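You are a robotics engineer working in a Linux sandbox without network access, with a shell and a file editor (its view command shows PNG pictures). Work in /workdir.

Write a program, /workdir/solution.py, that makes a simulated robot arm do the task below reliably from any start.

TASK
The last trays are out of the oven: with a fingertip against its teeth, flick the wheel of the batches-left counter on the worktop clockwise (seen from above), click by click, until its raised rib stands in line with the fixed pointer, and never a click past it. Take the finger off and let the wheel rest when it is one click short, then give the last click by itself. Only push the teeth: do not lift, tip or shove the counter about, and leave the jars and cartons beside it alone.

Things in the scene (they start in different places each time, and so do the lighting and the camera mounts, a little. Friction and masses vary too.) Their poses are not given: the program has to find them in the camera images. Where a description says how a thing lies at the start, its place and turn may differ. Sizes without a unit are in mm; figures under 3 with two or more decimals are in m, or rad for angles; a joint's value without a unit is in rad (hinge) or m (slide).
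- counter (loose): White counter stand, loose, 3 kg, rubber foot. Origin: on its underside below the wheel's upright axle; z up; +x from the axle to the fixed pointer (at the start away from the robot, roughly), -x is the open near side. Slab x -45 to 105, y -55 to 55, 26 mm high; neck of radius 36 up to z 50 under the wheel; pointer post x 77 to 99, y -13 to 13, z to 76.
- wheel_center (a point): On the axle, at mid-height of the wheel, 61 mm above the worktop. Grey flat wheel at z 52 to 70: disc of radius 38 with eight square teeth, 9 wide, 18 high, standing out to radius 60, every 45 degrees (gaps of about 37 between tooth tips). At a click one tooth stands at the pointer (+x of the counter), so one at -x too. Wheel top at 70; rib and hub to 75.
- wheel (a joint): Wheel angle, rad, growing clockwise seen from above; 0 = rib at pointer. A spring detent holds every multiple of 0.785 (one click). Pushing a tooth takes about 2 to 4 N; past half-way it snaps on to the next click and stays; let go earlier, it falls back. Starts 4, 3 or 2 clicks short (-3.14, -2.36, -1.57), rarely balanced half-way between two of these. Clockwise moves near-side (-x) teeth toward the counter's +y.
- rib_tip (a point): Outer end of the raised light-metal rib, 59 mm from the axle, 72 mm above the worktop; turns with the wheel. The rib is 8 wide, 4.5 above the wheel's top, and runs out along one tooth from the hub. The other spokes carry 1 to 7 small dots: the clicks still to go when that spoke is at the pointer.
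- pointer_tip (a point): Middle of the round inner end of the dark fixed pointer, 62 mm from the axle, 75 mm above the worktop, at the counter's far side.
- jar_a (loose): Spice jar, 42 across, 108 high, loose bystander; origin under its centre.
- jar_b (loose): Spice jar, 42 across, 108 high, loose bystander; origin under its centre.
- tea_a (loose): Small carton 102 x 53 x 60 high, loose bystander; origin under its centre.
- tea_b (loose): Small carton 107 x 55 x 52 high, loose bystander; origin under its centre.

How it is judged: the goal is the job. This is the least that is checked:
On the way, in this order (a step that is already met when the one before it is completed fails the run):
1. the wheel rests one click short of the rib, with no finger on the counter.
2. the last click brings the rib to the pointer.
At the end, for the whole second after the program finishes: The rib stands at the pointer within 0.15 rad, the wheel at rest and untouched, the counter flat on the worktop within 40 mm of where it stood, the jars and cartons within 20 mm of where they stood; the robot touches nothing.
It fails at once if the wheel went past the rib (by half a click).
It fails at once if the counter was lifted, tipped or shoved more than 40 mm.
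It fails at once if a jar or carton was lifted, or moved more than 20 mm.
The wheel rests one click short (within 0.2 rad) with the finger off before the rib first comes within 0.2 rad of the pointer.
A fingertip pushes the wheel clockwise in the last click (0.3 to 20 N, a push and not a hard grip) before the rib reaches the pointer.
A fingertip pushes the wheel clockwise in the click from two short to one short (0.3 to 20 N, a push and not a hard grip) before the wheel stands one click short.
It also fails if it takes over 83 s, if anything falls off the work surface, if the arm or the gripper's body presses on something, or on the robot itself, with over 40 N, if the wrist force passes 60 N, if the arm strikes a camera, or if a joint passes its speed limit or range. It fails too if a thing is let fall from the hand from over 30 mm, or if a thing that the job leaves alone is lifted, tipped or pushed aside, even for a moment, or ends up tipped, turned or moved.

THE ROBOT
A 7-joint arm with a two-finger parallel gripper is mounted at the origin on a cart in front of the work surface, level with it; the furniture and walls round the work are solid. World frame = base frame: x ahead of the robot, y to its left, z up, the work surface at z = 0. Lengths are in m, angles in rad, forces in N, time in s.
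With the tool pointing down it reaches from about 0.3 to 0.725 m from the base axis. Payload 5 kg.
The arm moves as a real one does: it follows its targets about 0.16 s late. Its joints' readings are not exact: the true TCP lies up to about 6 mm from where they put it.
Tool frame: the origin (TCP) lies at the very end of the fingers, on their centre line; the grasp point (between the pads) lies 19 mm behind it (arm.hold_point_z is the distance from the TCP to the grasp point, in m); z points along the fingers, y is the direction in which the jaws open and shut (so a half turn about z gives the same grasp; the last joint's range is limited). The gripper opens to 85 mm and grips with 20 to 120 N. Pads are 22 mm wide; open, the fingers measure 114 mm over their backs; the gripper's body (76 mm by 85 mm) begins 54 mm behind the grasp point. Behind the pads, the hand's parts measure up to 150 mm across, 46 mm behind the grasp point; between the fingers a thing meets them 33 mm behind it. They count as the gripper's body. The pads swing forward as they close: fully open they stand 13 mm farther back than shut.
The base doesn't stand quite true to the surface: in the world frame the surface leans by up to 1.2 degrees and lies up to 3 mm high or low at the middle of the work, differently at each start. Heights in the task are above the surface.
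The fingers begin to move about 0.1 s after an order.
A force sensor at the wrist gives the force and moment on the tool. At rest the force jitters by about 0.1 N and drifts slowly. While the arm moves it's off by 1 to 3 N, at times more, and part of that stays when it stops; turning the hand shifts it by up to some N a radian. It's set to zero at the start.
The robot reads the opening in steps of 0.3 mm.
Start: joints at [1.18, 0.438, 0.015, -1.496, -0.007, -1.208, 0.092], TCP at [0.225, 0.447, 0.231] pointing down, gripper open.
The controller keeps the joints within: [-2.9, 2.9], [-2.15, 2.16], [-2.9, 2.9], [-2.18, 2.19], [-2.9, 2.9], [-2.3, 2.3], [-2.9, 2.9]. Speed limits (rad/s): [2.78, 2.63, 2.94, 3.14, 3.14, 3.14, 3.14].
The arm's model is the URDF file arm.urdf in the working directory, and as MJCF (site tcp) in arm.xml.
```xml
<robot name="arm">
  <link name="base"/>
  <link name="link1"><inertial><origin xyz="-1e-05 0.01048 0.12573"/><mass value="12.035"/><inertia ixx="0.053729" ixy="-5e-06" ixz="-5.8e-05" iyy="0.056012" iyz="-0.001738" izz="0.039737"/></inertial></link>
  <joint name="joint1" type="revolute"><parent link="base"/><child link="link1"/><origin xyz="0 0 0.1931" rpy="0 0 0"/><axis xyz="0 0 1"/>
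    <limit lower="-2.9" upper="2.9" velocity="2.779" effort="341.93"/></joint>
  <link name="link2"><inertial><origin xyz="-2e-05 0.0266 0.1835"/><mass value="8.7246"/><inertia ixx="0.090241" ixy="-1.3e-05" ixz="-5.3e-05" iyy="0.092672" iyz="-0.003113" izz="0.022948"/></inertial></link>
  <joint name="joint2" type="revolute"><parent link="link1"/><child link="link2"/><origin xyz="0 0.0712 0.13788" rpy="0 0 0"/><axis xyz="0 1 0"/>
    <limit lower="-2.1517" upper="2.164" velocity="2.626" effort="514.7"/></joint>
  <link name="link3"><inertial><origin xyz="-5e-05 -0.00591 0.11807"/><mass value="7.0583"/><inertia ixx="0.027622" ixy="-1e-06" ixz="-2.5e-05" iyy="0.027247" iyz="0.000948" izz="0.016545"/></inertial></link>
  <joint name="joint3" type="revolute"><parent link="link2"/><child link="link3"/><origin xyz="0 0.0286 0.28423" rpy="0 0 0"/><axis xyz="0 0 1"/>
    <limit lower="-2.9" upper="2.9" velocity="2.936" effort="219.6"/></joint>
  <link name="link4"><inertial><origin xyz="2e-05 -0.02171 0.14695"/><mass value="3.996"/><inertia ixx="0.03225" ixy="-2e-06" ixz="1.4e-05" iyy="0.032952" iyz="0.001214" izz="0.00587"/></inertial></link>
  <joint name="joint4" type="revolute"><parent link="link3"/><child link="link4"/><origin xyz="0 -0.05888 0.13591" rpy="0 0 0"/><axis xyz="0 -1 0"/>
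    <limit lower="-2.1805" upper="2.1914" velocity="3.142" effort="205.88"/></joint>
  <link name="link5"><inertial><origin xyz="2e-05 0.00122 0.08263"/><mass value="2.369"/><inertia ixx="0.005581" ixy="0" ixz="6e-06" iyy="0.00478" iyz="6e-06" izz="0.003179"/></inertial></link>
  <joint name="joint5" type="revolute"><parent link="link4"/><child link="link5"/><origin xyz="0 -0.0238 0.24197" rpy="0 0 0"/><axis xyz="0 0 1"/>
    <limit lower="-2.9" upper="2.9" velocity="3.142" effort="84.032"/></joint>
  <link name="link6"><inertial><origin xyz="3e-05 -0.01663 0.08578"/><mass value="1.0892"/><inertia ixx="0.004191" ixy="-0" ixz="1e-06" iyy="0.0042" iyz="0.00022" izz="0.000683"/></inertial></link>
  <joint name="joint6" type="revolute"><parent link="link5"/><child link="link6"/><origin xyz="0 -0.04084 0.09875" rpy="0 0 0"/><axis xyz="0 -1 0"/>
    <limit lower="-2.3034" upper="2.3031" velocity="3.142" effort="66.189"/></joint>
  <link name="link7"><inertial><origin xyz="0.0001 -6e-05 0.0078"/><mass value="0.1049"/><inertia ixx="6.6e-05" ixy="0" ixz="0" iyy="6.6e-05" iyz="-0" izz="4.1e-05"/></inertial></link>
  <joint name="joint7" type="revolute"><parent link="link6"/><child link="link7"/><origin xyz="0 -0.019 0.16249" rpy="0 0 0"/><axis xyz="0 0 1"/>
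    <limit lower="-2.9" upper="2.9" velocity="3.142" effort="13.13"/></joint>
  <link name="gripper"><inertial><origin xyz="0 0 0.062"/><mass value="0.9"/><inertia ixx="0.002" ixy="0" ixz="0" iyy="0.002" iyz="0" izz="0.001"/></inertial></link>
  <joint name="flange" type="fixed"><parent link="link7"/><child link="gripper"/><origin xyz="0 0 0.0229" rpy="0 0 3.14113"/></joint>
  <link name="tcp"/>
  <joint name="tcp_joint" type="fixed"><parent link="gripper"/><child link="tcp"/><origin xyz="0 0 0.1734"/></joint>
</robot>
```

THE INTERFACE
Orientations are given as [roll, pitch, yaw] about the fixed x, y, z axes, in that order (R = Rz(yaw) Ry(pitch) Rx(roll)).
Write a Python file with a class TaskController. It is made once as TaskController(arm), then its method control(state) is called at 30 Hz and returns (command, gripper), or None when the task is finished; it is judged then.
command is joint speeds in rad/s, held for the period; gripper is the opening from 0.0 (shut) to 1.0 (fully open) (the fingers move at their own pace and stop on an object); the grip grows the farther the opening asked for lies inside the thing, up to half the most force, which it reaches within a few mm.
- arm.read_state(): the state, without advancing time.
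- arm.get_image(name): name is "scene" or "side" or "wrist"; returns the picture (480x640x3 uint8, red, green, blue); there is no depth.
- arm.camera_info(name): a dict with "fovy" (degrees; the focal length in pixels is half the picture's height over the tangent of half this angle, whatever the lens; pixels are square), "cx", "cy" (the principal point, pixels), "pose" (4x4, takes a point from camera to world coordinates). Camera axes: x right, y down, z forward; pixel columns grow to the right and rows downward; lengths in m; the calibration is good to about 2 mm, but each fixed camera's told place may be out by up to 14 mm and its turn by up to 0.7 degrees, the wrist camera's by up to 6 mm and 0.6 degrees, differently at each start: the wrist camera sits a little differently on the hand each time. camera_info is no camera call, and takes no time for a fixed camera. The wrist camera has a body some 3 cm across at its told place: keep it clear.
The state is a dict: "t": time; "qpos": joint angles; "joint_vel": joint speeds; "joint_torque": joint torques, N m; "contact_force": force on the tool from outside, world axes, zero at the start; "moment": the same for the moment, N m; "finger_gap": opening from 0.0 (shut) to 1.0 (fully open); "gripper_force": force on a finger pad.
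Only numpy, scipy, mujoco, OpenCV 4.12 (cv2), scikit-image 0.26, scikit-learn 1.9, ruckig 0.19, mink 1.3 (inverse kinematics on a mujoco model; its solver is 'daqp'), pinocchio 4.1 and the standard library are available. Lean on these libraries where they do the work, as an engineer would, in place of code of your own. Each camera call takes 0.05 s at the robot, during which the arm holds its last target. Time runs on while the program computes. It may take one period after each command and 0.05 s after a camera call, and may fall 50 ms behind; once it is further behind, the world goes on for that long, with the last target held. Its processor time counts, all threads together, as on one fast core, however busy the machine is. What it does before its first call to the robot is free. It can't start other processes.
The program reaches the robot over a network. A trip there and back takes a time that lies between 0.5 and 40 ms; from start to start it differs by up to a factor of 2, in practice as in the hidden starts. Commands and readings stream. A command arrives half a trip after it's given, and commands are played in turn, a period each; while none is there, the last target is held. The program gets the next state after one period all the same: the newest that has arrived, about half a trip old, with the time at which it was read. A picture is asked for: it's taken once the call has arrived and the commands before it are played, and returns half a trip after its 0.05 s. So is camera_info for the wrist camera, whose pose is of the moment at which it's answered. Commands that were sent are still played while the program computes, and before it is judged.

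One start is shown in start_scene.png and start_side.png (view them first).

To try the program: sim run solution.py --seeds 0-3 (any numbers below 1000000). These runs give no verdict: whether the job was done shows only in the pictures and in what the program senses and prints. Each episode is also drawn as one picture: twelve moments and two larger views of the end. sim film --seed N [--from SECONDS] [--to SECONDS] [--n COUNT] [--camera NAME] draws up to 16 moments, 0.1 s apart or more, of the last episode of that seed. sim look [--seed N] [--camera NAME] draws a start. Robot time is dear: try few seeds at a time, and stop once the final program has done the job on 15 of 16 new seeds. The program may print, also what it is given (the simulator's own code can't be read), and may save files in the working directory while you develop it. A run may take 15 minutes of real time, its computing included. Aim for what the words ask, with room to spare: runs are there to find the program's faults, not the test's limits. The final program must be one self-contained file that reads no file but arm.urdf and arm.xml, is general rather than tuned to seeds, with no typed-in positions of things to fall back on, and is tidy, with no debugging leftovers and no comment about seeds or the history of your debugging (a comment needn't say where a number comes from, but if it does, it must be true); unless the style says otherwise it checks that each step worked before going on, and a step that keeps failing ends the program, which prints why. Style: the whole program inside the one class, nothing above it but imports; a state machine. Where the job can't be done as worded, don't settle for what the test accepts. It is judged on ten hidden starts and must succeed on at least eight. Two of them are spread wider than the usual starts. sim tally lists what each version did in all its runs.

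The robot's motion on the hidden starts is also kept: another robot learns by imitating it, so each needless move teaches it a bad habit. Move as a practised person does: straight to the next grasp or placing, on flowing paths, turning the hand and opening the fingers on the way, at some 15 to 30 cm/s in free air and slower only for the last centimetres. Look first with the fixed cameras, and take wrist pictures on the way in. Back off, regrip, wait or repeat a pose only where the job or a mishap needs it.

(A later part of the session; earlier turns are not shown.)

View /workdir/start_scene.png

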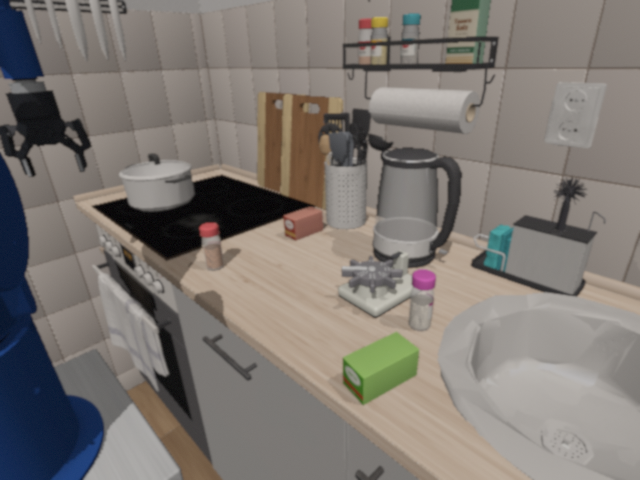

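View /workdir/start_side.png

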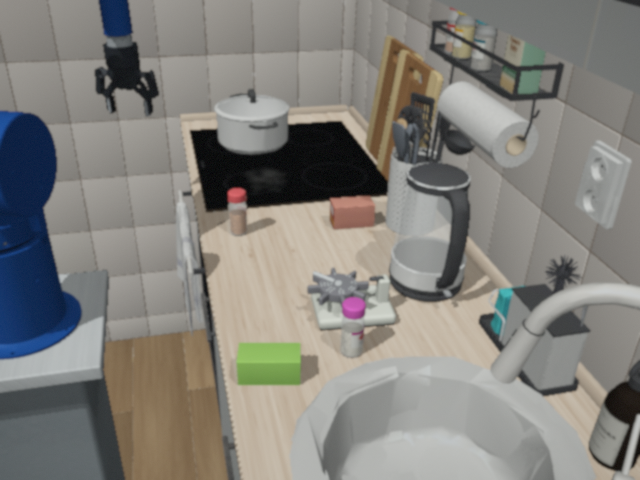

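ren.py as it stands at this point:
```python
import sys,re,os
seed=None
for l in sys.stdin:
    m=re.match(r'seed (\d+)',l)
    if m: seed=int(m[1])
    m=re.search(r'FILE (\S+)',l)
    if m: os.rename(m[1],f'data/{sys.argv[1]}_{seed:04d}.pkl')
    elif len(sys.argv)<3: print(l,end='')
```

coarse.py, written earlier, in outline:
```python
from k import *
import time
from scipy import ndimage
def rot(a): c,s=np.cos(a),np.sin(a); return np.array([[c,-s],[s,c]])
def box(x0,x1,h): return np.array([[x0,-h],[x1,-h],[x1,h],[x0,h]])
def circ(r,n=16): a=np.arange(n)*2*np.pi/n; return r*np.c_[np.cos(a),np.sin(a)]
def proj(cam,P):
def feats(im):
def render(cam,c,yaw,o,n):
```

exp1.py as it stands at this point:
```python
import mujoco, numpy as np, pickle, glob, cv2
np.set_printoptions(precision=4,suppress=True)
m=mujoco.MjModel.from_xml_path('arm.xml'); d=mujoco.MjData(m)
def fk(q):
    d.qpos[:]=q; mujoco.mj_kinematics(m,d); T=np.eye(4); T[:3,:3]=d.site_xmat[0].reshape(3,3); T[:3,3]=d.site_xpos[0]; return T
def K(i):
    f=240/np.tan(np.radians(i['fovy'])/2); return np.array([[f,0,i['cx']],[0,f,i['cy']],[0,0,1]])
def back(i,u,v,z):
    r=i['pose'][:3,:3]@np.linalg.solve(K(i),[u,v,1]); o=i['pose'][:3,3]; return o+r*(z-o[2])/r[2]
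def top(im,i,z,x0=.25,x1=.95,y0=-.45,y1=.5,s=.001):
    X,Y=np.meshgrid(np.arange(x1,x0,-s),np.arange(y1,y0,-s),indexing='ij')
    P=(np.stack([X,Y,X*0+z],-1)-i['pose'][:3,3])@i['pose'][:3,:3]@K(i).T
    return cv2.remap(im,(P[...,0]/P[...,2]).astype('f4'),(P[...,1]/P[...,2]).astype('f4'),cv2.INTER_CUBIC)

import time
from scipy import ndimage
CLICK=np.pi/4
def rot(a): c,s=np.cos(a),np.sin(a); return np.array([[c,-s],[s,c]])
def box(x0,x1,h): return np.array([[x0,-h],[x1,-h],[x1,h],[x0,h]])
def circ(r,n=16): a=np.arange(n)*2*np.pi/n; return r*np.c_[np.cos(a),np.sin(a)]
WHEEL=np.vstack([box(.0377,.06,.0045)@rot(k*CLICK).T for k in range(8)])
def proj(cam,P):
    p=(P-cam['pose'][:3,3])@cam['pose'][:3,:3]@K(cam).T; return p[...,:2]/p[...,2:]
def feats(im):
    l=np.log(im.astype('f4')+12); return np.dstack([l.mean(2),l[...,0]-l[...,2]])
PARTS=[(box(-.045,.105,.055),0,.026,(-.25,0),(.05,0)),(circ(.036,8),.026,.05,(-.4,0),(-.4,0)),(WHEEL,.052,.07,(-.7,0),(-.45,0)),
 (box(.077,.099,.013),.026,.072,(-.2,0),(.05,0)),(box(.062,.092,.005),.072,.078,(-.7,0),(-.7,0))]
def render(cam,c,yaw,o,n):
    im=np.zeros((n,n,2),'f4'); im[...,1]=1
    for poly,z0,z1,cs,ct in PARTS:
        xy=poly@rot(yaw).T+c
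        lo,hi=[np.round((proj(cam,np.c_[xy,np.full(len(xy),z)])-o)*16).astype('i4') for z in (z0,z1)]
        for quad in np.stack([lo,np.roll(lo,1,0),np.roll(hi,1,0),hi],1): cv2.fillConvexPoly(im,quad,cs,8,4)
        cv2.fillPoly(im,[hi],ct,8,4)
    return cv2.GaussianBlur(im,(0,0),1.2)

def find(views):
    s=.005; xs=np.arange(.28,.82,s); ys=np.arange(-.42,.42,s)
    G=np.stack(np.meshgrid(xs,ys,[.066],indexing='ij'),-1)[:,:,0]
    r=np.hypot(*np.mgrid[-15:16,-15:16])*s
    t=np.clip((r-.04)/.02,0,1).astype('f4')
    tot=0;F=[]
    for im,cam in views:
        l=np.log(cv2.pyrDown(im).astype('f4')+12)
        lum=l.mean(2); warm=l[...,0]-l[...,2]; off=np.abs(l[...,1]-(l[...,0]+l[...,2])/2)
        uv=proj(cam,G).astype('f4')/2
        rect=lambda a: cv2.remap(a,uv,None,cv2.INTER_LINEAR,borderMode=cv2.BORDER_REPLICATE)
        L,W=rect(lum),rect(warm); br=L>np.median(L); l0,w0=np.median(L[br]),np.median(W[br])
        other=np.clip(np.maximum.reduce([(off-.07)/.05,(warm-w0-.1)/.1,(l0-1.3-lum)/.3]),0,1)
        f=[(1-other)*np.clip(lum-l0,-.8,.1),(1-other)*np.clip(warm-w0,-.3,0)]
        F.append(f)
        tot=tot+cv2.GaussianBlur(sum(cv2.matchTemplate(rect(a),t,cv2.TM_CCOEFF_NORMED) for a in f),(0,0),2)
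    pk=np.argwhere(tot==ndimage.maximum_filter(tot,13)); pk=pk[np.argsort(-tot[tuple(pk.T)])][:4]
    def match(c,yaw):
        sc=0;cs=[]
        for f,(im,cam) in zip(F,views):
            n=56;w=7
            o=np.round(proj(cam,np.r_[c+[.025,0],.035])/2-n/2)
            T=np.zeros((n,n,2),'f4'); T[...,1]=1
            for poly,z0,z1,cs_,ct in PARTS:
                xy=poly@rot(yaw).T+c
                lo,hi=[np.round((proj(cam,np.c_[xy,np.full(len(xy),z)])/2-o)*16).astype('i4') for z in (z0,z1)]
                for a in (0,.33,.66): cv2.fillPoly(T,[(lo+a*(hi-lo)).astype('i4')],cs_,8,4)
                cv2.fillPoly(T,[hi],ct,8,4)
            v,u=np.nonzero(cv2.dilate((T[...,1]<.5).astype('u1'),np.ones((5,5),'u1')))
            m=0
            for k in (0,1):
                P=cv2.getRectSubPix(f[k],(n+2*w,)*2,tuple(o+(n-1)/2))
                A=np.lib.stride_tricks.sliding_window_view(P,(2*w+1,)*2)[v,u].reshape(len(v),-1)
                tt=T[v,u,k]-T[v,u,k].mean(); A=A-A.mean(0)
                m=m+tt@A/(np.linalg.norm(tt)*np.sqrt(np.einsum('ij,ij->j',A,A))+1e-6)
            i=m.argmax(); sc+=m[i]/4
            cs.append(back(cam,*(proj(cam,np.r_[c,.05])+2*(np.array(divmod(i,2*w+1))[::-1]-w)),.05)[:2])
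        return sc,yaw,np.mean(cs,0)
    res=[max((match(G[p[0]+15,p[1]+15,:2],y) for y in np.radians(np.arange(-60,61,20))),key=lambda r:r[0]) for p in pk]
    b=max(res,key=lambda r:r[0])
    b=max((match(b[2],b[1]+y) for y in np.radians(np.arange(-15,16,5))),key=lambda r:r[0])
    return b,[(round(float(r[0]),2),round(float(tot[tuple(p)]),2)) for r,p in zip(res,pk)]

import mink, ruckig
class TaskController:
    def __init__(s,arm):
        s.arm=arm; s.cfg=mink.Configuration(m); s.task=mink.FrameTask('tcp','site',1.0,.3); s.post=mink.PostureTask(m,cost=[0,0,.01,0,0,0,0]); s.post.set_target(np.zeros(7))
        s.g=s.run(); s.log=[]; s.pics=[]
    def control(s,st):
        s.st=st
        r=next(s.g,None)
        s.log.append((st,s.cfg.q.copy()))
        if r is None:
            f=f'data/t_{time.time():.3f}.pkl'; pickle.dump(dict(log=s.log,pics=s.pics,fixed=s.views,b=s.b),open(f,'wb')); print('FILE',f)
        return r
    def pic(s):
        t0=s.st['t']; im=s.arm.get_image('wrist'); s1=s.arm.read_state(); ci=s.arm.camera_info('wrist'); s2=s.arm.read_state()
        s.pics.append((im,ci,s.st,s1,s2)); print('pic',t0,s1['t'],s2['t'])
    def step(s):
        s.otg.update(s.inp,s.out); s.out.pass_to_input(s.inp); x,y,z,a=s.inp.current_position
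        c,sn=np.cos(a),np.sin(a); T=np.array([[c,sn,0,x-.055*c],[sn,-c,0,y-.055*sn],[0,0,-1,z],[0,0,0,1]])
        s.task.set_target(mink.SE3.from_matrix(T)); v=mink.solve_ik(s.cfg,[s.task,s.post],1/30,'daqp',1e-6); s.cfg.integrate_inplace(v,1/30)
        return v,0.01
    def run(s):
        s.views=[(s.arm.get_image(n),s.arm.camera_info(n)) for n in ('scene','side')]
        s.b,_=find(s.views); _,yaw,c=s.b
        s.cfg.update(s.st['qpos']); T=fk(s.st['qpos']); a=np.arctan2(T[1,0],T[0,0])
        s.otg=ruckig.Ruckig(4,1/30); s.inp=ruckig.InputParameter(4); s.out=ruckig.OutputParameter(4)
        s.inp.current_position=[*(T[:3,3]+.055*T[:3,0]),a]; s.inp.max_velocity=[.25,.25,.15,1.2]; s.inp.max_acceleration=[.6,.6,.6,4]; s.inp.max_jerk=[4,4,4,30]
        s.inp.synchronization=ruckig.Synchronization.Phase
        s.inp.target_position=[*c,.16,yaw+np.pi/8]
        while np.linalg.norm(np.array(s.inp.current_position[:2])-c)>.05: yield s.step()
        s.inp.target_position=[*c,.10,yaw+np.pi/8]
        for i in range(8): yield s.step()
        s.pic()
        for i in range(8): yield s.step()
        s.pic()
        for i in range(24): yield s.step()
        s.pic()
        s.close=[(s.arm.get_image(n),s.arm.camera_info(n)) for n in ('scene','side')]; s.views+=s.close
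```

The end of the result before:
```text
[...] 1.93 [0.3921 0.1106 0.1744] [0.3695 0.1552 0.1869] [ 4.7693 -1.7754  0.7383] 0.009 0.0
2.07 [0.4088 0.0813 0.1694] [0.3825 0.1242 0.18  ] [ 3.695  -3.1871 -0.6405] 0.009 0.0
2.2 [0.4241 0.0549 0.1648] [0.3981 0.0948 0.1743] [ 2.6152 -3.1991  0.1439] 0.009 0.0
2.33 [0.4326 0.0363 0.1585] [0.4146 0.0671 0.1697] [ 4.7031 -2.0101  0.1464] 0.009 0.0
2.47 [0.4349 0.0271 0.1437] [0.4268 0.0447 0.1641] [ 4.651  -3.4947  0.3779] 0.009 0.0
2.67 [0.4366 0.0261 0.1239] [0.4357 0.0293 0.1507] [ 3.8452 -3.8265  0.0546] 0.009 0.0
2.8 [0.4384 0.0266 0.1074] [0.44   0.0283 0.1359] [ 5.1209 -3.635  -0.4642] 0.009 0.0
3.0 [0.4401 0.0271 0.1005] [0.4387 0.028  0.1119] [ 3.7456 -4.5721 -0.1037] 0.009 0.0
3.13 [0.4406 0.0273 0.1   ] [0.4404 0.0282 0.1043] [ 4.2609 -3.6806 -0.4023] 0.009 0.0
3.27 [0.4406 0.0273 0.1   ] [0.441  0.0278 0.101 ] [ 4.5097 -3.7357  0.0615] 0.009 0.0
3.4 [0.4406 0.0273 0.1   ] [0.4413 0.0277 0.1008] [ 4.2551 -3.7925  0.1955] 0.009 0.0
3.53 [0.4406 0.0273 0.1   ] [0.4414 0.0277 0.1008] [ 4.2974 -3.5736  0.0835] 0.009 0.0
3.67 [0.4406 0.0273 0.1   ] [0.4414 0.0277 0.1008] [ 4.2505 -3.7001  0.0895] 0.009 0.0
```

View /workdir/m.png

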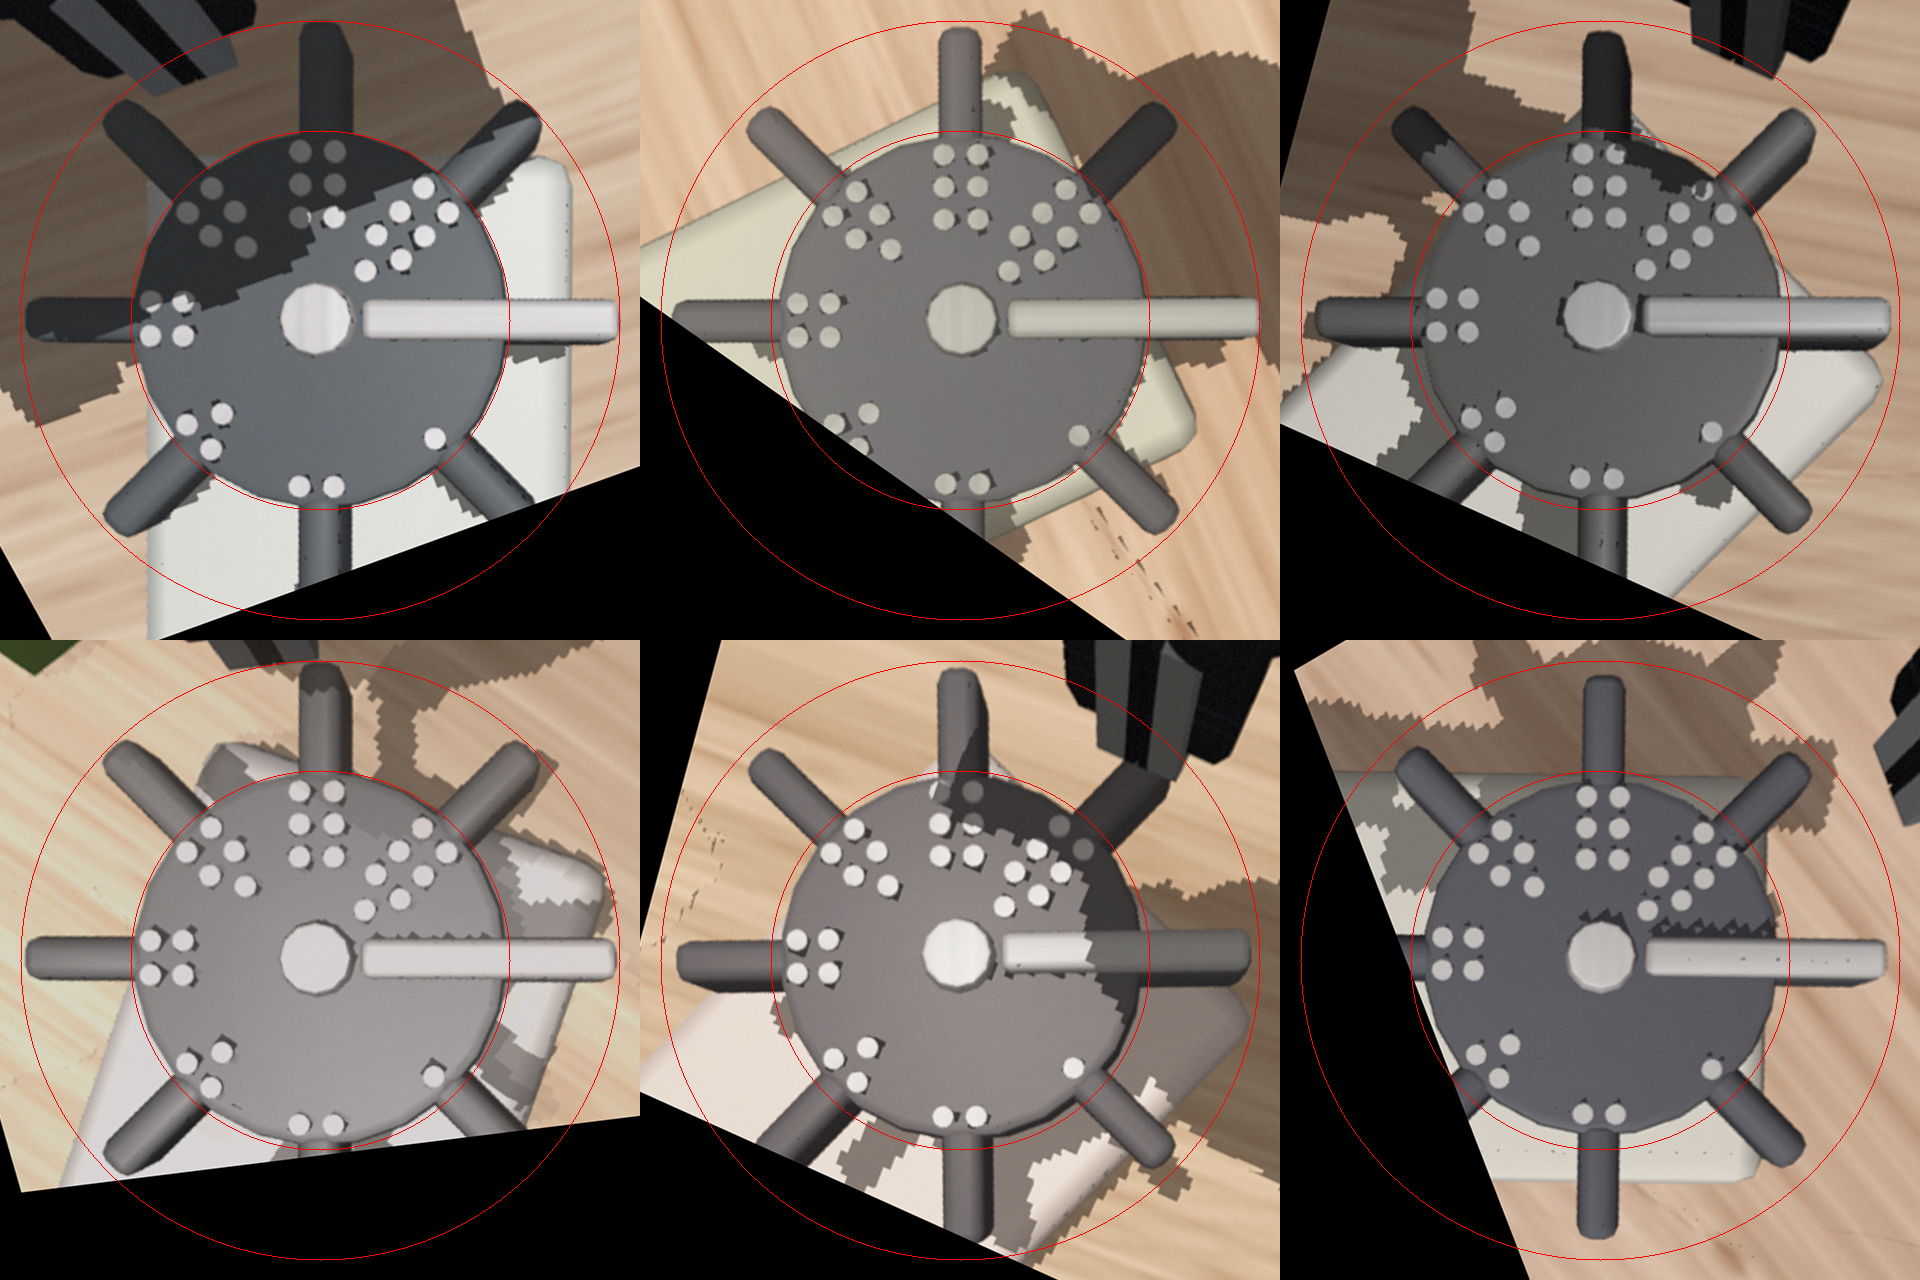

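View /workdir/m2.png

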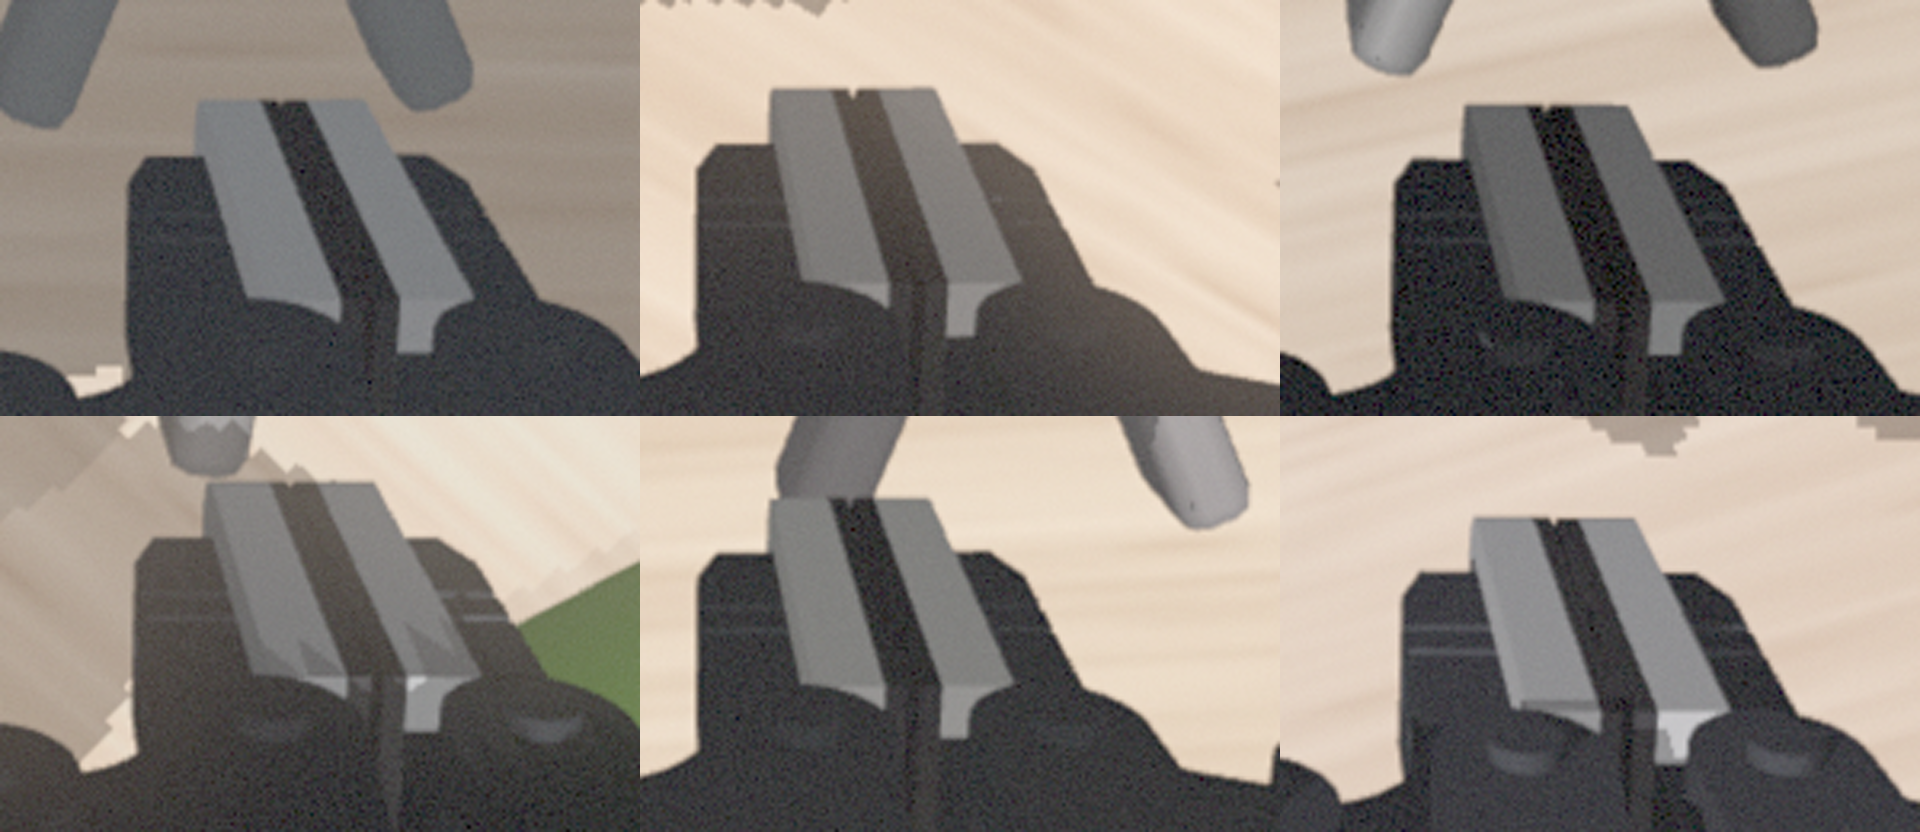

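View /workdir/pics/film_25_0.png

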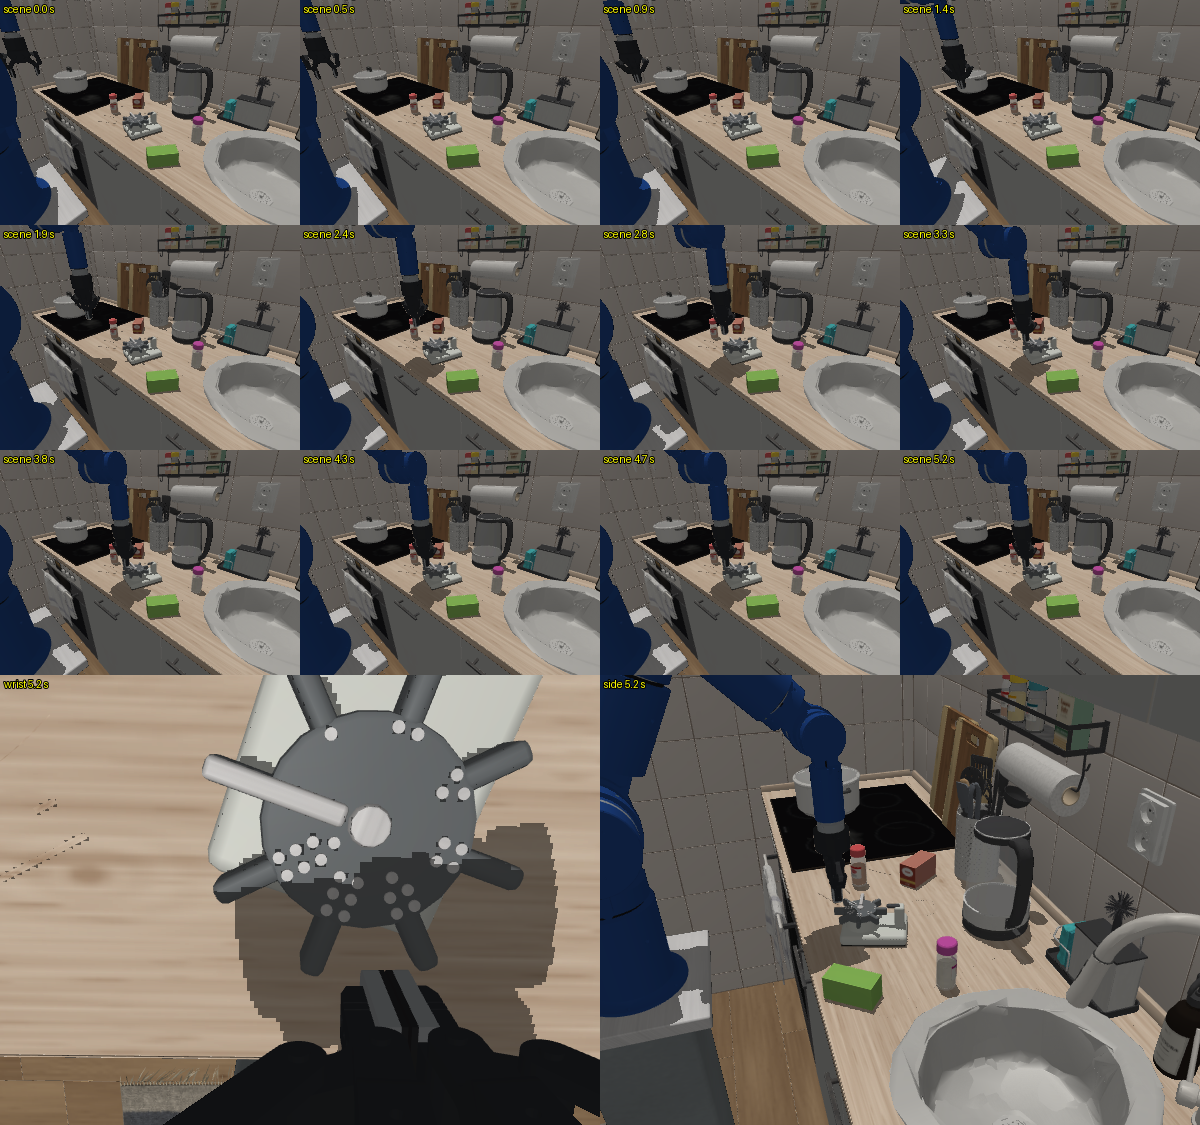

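```bash
cd /workdir; python - <<'E'
s=open('exp1.py').read()
s=s[:s.index("        for i in range(8): yield s.step()")]
s=s.replace("s.task.set_target(mink.SE3.from_matrix(T))","T[:3,:3]=T[:3,:3]@cv2.Rodrigues(s.tilt)[0]; s.task.set_target(mink.SE3.from_matrix(T))").replace("s.log=[];","s.log=[]; s.tilt=np.zeros(3);")
s+='''        for dx,dy,z,a,tx,ty in [(0,0,.1,0,0,0),(0,0,.1,.9,0,0),(0,0,.1,-.9,0,0),(.03,0,.2,0,0,0),(.05,.05,.12,0,0,0),(.05,-.03,.12,0,0,0),(0,0,.12,0,.3,0),(0,0,.12,0,-.3,0),(.03,0,.12,0,0,-.2),(0,0,.1,0,0,.2)]:
            s.inp.target_position=[*(c+[dx,dy]),z,yaw+a]; t0=s.tilt.copy()
            for i in range(30):
                s.tilt=t0+(np.array([tx,ty,0])-t0)*(1-np.cos(np.pi*(i+1)/30))/2
                yield s.step()
            while np.abs(s.inp.current_velocity).max()>1e-4: yield s.step()
            for i in range(14): yield s.step()
            s.pic()
'''
open('exp2.py','w').write(s)
E
sim run exp2.py --seeds 2-3 | python ren.py c | grep -v pic
cat > wr.py <<'E'
from coarse import *
from scipy.optimize import least_squares
def layout(r0=.034,dr=.0066,h=.0035):
    P=[]
    for k in range(1,8):
        for j in range(k):
            P.append(rot(-k*CLICK)@[r0-dr*(j//2),0 if (j==k-1 and k%2) else h*(1-2*(j%2))])
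    return np.array(P)
DOTS=layout()
def blobs(im,cam,z=.0705):
    l=np.log(cv2.cvtColor(im,cv2.COLOR_RGB2GRAY).astype('f4')+8)
    rad=.0022*K(cam)[0,0]/(cam['pose'][2,3]-z)
    d=cv2.GaussianBlur(l,(0,0),rad*.6)-cv2.GaussianBlur(l,(0,0),rad*1.0)
    v,u=np.nonzero((d==cv2.dilate(d,np.ones((7,7))))&(d>.025))
    ok=(u>rad*1.5)&(u<639-rad*1.5)&(v>rad*1.5)&(v<479-rad*1.5);u,v=u[ok],v[ok]
    s=cv2.GaussianBlur(l,(0,0),1); a=np.arange(12)*np.pi/6
    ring=s[np.round(v[:,None]+1.4*rad*np.sin(a)).astype(int),np.round(u[:,None]+1.4*rad*np.cos(a)).astype(int)]
    ok=s[v,u]-np.sort(ring,1)[:,-2]>.12;u,v=u[ok],v[ok]
    du=.5*(d[v,u-1]-d[v,u+1])/(d[v,u-1]+d[v,u+1]-2*d[v,u]); dv=.5*(d[v-1,u]-d[v+1,u])/(d[v-1,u]+d[v+1,u]-2*d[v,u])
    return np.c_[u+du,v+dv]
from scipy.spatial import cKDTree
def wheel(im,cam,z=.0705):
    uv=blobs(im,cam,z); xy=np.array([back(cam,*p,z)[:2] for p in uv]); Z=xy@[1,1j]; D=DOTS@[1,1j]
    # every pairing of a blob with a dot at every turn votes for an axle position
    best=(0,)
    for a in np.radians(np.arange(0,360,4)):
        c=(Z[:,None]-D*np.exp(1j*a)).ravel(); c=np.c_[c.real,c.imag]
        n=cKDTree(c).query_ball_point(c,.0022,return_length=True)
        if n.max()>best[0]: best=(n.max(),c[n.argmax()],a)
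    p=np.r_[best[1],z,best[2]]
    mod=lambda p: proj(cam,np.c_[DOTS@rot(p[3]).T+p[:2],np.full(28,p[2])])
    for tol in (10,6,3):
        dist,j=cKDTree(uv).query(mod(p)); ok=dist<tol
        p=least_squares(lambda p:(mod(p)-uv[j])[ok].ravel(),p,x_scale=[1,1,3,30],loss='soft_l1').x
    return p,ok,uv[j],np.sqrt(np.mean((mod(p)-uv[j])[ok]**2)),len(uv),best[0]
if __name__=='__main__':
    for f in sorted(glob.glob('data/[ac]_*')):
        g=pickle.load(open(f,'rb')); print(f)
        for im,ci,*_ in g['pics']:
            try: p,ok,uv,rms,n,v=wheel(im,ci); print(p,ok.sum(),round(rms,2),n,v)
            except Exception as e: print(e)
E
python wr.py
```

```text
seed 2: ran (20.07 s, 0.07 s of it while the program computed)
  peaks (forces smoothed over 0.04 s; joint_speed as a share of its limit): {'wrist_N': 1.14, 'joint_speed': 0.42}
  printed:
seed 3: ran (20.23 s, 0.13 s of it while the program computed)
  peaks (forces smoothed over 0.04 s; joint_speed as a share of its limit): {'wrist_N': 1.17, 'joint_speed': 0.43}
  printed:
2 run
data/a_0000.pkl
[0.4899 0.0219 0.0612 1.2548] 27 0.4 32 26
[0.4865 0.0286 0.0573 1.2634] 26 0.41 29 18
[0.4871 0.0285 0.0672 1.2656] 27 0.57 29 27
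data/a_0001.pkl
[0.5751 0.0498 0.0576 2.7588] 28 0.33 32 19
[0.5723 0.0575 0.0554 2.7622] 28 0.36 33 18
[0.5729 0.0575 0.0645 2.7625] 26 0.49 28 25
data/a_0002.pkl
[0.542  0.0287 0.0559 1.7503] 28 0.31 38 19
[0.5399 0.0369 0.0525 1.761 ] 28 0.32 33 16
[0.5403 0.0374 0.0618 1.7643] 28 0.54 33 23
data/a_0009.pkl
[ 0.5053 -0.0571  0.0613  2.1864] 28 0.38 38 27
[ 0.5042 -0.0489  0.0576  2.1877] 28 0.38 36 18
[ 0.503  -0.0487  0.0672  2.1884] 28 0.45 39 28
data/a_0010.pkl
[ 0.5523 -0.0063  0.055   1.9515] 28 0.44 37 19
[0.5512 0.0022 0.0522 1.9599] 27 0.48 30 16
[0.5514 0.0021 0.0617 1.9612] 27 0.57 30 24
data/a_0011.pkl
[0.532  0.0622 0.0509 2.4349] 24 0.45 33 18
[0.5311 0.073  0.0693 2.4001] 9 1.07 42 16
[0.5273 0.0729 0.0576 2.4537] 28 0.34 39 18
data/c_0002.pkl
[0.5406 0.0391 0.0617 1.765 ] 25 0.32 35 22
[0.5407 0.035  0.0618 1.7642] 28 0.38 39 22
[0.5436 0.042  0.0613 1.7639] 28 0.33 38 24
[0.5393 0.0392 0.0595 1.7658] 26 0.42 34 24
[0.5408 0.0397 0.0617 1.8804] 7 1.31 18 9
[0.5393 0.0402 0.0621 1.7662] 21 0.58 29 18
[0.5423 0.0413 0.0617 1.7644] 27 0.45 36 24
[0.5389 0.0375 0.0607 1.7662] 27 0.47 32 19
[0.539  0.0402 0.0631 1.7684] 24 0.79 31 26
[0.5413 0.0382 0.0601 1.7636] 27 0.36 32 20
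data/c_0003.pkl
[0.5275 0.0476 0.0618 2.97  ] 26 0.86 31 22
[0.5272 0.0478 0.0618 2.9711] 21 0.38 24 21
[0.5273 0.0472 0.0621 2.973 ] 26 0.87 34 23
[0.5263 0.0484 0.0581 2.9731] 28 0.46 32 23
[0.5258 0.0457 0.061  2.9687] 25 0.55 34 20
[0.5255 0.0486 0.0611 2.9752] 28 0.48 29 22
[0.5282 0.0496 0.0623 2.976 ] 28 0.64 28 24
[0.5267 0.0462 0.0616 2.968 ] 28 0.53 29 22
[0.5257 0.0477 0.0609 2.973 ] 27 0.48 33 20
[0.5282 0.047  0.0625 2.9702] 28 0.49 29 25
```

```bash
cd /workdir; cat > ba.py <<'E'
from wr import *
for f in sorted(glob.glob('data/c_*')):
    g=pickle.load(open(f,'rb')); obs=[]
    for im,ci,s0,s1,s2 in g['pics']:
        p,ok,uv,rms,*_=wheel(im,ci,.062)
        if ok.sum()>18: obs.append((fk(s2['qpos']),ok,uv)); p0=p
    X=np.linalg.inv(fk(s2['qpos']))@ci['pose']
    for free in ([],[15],[15,16],[15,16,17,18]):
        def unpack(x):
            E=X.copy(); E[:3,3]+=x[:3]; E[:3,:3]=E[:3,:3]@cv2.Rodrigues(x[3:6])[0]; return E
        def full(y): x=np.zeros(19); x[list(range(15))+free]=y; return x
        def res(y):
            x=full(y); E=unpack(x); D=np.c_[layout(*x[12:15])@rot(p0[3]).T,np.zeros(28)]@cv2.Rodrigues(x[9:12])[0].T+x[6:9]; r=[]
            for T,ok,uv in obs:
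                C=T@E; q=(D-C[:3,3])@C[:3,:3]; q=q[:,:2]/q[:,2:]; q=q*(1+x[15]*(q**2).sum(1,keepdims=True))
                r.append((q*K(ci)[0,0]*(1+x[16])+[ci['cx']+x[17],ci['cy']+x[18]]-uv)[ok].ravel())
            return np.concatenate(r)
        y=np.zeros(15+len(free)); y[6:9]=p0[:3]; y[12:15]=.034,.0066,.0035
        s=least_squares(res,y,loss='soft_l1',x_scale='jac'); x=full(s.x)
        print(f,'rms %.3f'%np.sqrt(np.mean(s.fun**2)),'dcam',x[:3]*1e3,np.degrees(x[3:6]),'wheel',x[6:9],np.degrees(x[9:12]),'lay',x[12:15]*1e3,x[15:])
        if free==[15]:
            E=unpack(x)
            if '0002' in f:
                q=(np.array([403,322.5])-[ci['cx'],ci['cy']])/K(ci)[0,0]; r=E[:3,:3]@np.r_[q/(1+x[15]*q@q),1]; print(' tip edge',E[:3,3]-r*E[2,3]/r[2])
    cv2.imwrite('m.png',cv2.resize(im[290:420,320:520,::-1],None,fx=5,fy=5))
E
python ba.py
```

```text
data/c_0002.pkl rms 0.672 dcam [ 3.5284 -0.178  -3.4633] [ 0.2607 -0.0728  0.267 ] wheel [0.5449 0.0376 0.0701] [ 1.0044 -0.02   -0.2833] lay [33.1612  6.5795  3.451 ] [0. 0. 0. 0.]
data/c_0002.pkl rms 0.672 dcam [ 3.5079 -0.1749 -3.3684] [ 0.2596 -0.0729  0.2667] wheel [0.5449 0.0376 0.0701] [ 0.9818 -0.0506 -0.2803] lay [33.1659  6.5807  3.4517] [-0.0032  0.      0.      0.    ]
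 tip edge [0.0085 0.0005 0.    ]
data/c_0002.pkl rms 0.672 dcam [ 3.4545 -0.0991 -2.9937] [ 0.2465 -0.0968  0.2688] wheel [0.5449 0.0376 0.0701] [ 0.9841 -0.0393 -0.2845] lay [33.1635  6.5805  3.4515] [-0.0042 -0.002   0.      0.    ]
data/c_0002.pkl rms 0.662 dcam [ 3.673  -0.3746 -4.2892] [-0.8769 -0.2866  0.4409] wheel [0.545  0.0376 0.07  ] [ 0.7341  0.2671 -0.3538] lay [33.1166  6.5761  3.4473] [-0.0223  0.0036 -2.2063 11.3988]
data/c_0003.pkl rms 0.859 dcam [-1.0528 -0.6341 -0.5818] [0.1147 0.4422 0.4392] wheel [0.527  0.0468 0.0684] [-0.1632 -1.0465 -0.1992] lay [33.0053  6.5519  3.4364] [0. 0. 0. 0.]
data/c_0003.pkl rms 0.857 dcam [-0.9788 -0.6945 -1.0205] [0.1185 0.4605 0.4203] wheel [0.527  0.0468 0.0685] [-0.0397 -0.9454 -0.1826] lay [33.0104  6.5495  3.4372] [0.0195 0.     0.     0.    ]
data/c_0003.pkl rms 0.855 dcam [-0.7957 -0.843  -2.4917] [0.1777 0.4975 0.4155] wheel [0.527  0.0468 0.0684] [-0.0532 -1.0619 -0.1735] lay [33.0274  6.5519  3.4388] [0.0215 0.0078 0.     0.    ]
data/c_0003.pkl rms 0.835 dcam [-1.2125 -0.7229 -0.1781] [ 0.4752 -0.2863  0.3761] wheel [0.527  0.0468 0.0685] [ 0.2326 -1.1151 -0.2293] lay [33.0787  6.5606  3.4409] [-0.0025 -0.0039 -7.1309 -3.406 ]
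```

```bash
cd /workdir; cat > fo.py <<'E'
from wr import *
g=pickle.load(open('data/c_0002.pkl','rb')); im,ci,s0,s1,s2=g['pics'][0]
X=np.linalg.inv(fk(s2['qpos']))@ci['pose']; E=X.copy(); E[:3,3]+=np.array([3.52,-.18,-3.4])*1e-3; E[:3,:3]=E[:3,:3]@cv2.Rodrigues(np.radians([.26,-.073,.267]))[0]
def bp(px,py,x):
    u,v=(px-1280+.5)/3.2-.5+320,(py+.5)/3.2-.5+290
    r=E[:3,:3]@np.linalg.solve(K(ci),[u,v,1]); return (E[:3,3]+r*(x-E[0,3])/r[0])*1e3
for n,pts,xs in [('stripe',[(1528,105),(1572,105),(1590,290),(1645,290)],[.011]),('pad',[(1465,105),(1628,105),(1507,297),(1723,300)],[.011]),('shoulder',[(1412,160),(1462,160),(1655,161),(1688,161),(1395,187),(1393,340),(1725,186),(1790,303)],[.006,.0075,.009])]:
    for x in xs:
        print(n,x); print(np.array([bp(*p,x) for p in pts]).round(1))
for f in sorted(glob.glob('data/a_*'))[:5]:
    g=pickle.load(open(f,'rb')); ref=wheel(*g['pics'][2][:2],.063)[0]
    for back_t in (.06,.05,.035,.02):
        o=[]
        for im,ci,s0,s1,s2 in g['pics'][:2]:
            w=(s1['t']-back_t-s0['t'])/(s1['t']-s0['t']); c=dict(ci,pose=fk(s0['qpos']+w*(s1['qpos']-s0['qpos']))@X)
            o.append((wheel(im,c,.063)[0]-ref)[:3]*1e3)
        print(f,back_t,np.round(o,1).ravel())
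E
python fo.py
```

```text
stripe 0.011
[[ 11.   -2.1  -5.8]
 [ 11.    1.7  -5.8]
 [ 11.   -2.5 -37.7]
 [ 11.    1.3 -37.7]]
pad 0.011
[[ 11.   -7.6  -5.7]
 [ 11.    6.6  -5.9]
 [ 11.   -8.4 -38.6]
 [ 11.    6.3 -39.1]]
shoulder 0.006
[[  6.  -12.2  -6.2]
 [  6.   -7.8  -6.2]
 [  6.    9.1  -6.6]
 [  6.   12.   -6.6]
 [  6.  -14.  -11.5]
 [  6.  -16.  -35.7]
 [  6.   13.9 -11.5]
 [  6.   13.7 -30.8]]
shoulder 0.0075
[[  7.5 -12.5  -9.4]
 [  7.5  -8.2  -9.4]
 [  7.5   8.3  -9.7]
 [  7.5  11.1  -9.8]
 [  7.5 -14.3 -14.5]
 [  7.5 -16.2 -38.2]
 [  7.5  13.  -14.6]
 [  7.5  12.9 -33.4]]
shoulder 0.009
[[  9.  -12.8 -12.5]
 [  9.   -8.6 -12.6]
 [  9.    7.5 -12.9]
 [  9.   10.3 -12.9]
 [  9.  -14.5 -17.6]
 [  9.  -16.4 -40.7]
 [  9.   12.2 -17.6]
 [  9.   12.  -36. ]]
data/a_0000.pkl 0.06 [-0.4  1.5 -2.1 -0.   0.4  0.4]
data/a_0000.pkl 0.05 [ 0.2  0.2 -2.7 -0.1  0.3 -1.1]
data/a_0000.pkl 0.035 [ 1.  -1.8 -3.7 -0.2  0.3 -3.4]
data/a_0000.pkl 0.02 [ 1.8 -3.8 -4.7 -0.3  0.2 -5.6]
data/a_0001.pkl 0.06 [-0.7  1.2 -1.9 -0.4  0.   0.1]
data/a_0001.pkl 0.05 [-0.3 -0.1 -2.6 -0.4  0.  -1.4]
data/a_0001.pkl 0.035 [ 0.5 -2.1 -3.7 -0.4  0.  -3.7]
data/a_0001.pkl 0.02 [ 1.2 -4.1 -4.7 -0.5  0.  -6. ]
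data/a_0002.pkl 0.06 [-0.1 -0.  -1.6 -0.1 -0.2 -0.3]
data/a_0002.pkl 0.05 [ 0.2 -1.5 -2.3 -0.1 -0.3 -1.8]
data/a_0002.pkl 0.035 [ 0.7 -3.6 -3.4 -0.2 -0.3 -4.1]
data/a_0002.pkl 0.02 [ 1.1 -5.8 -4.5 -0.3 -0.4 -6.3]
data/a_0009.pkl 0.06 [ 1.   0.8 -1.6  0.5  0.3  0.1]
data/a_0009.pkl 0.05 [ 1.2 -0.7 -2.3  0.6  0.3 -1.3]
data/a_0009.pkl 0.035 [ 1.6 -3.  -3.4  0.9  0.1 -3.4]
data/a_0009.pkl 0.02 [ 1.9 -5.3 -4.5  1.1  0.  -5.5]
data/a_0010.pkl 0.06 [-0.4  1.5 -1.6 -0.3  0.2 -0.7]
data/a_0010.pkl 0.05 [-0.1  0.  -2.3 -0.3  0.2 -2.2]
data/a_0010.pkl 0.035 [ 0.2 -2.2 -3.4 -0.2  0.2 -4.4]
data/a_0010.pkl 0.02 [ 0.6 -4.4 -4.5 -0.2  0.2 -6.6]
```

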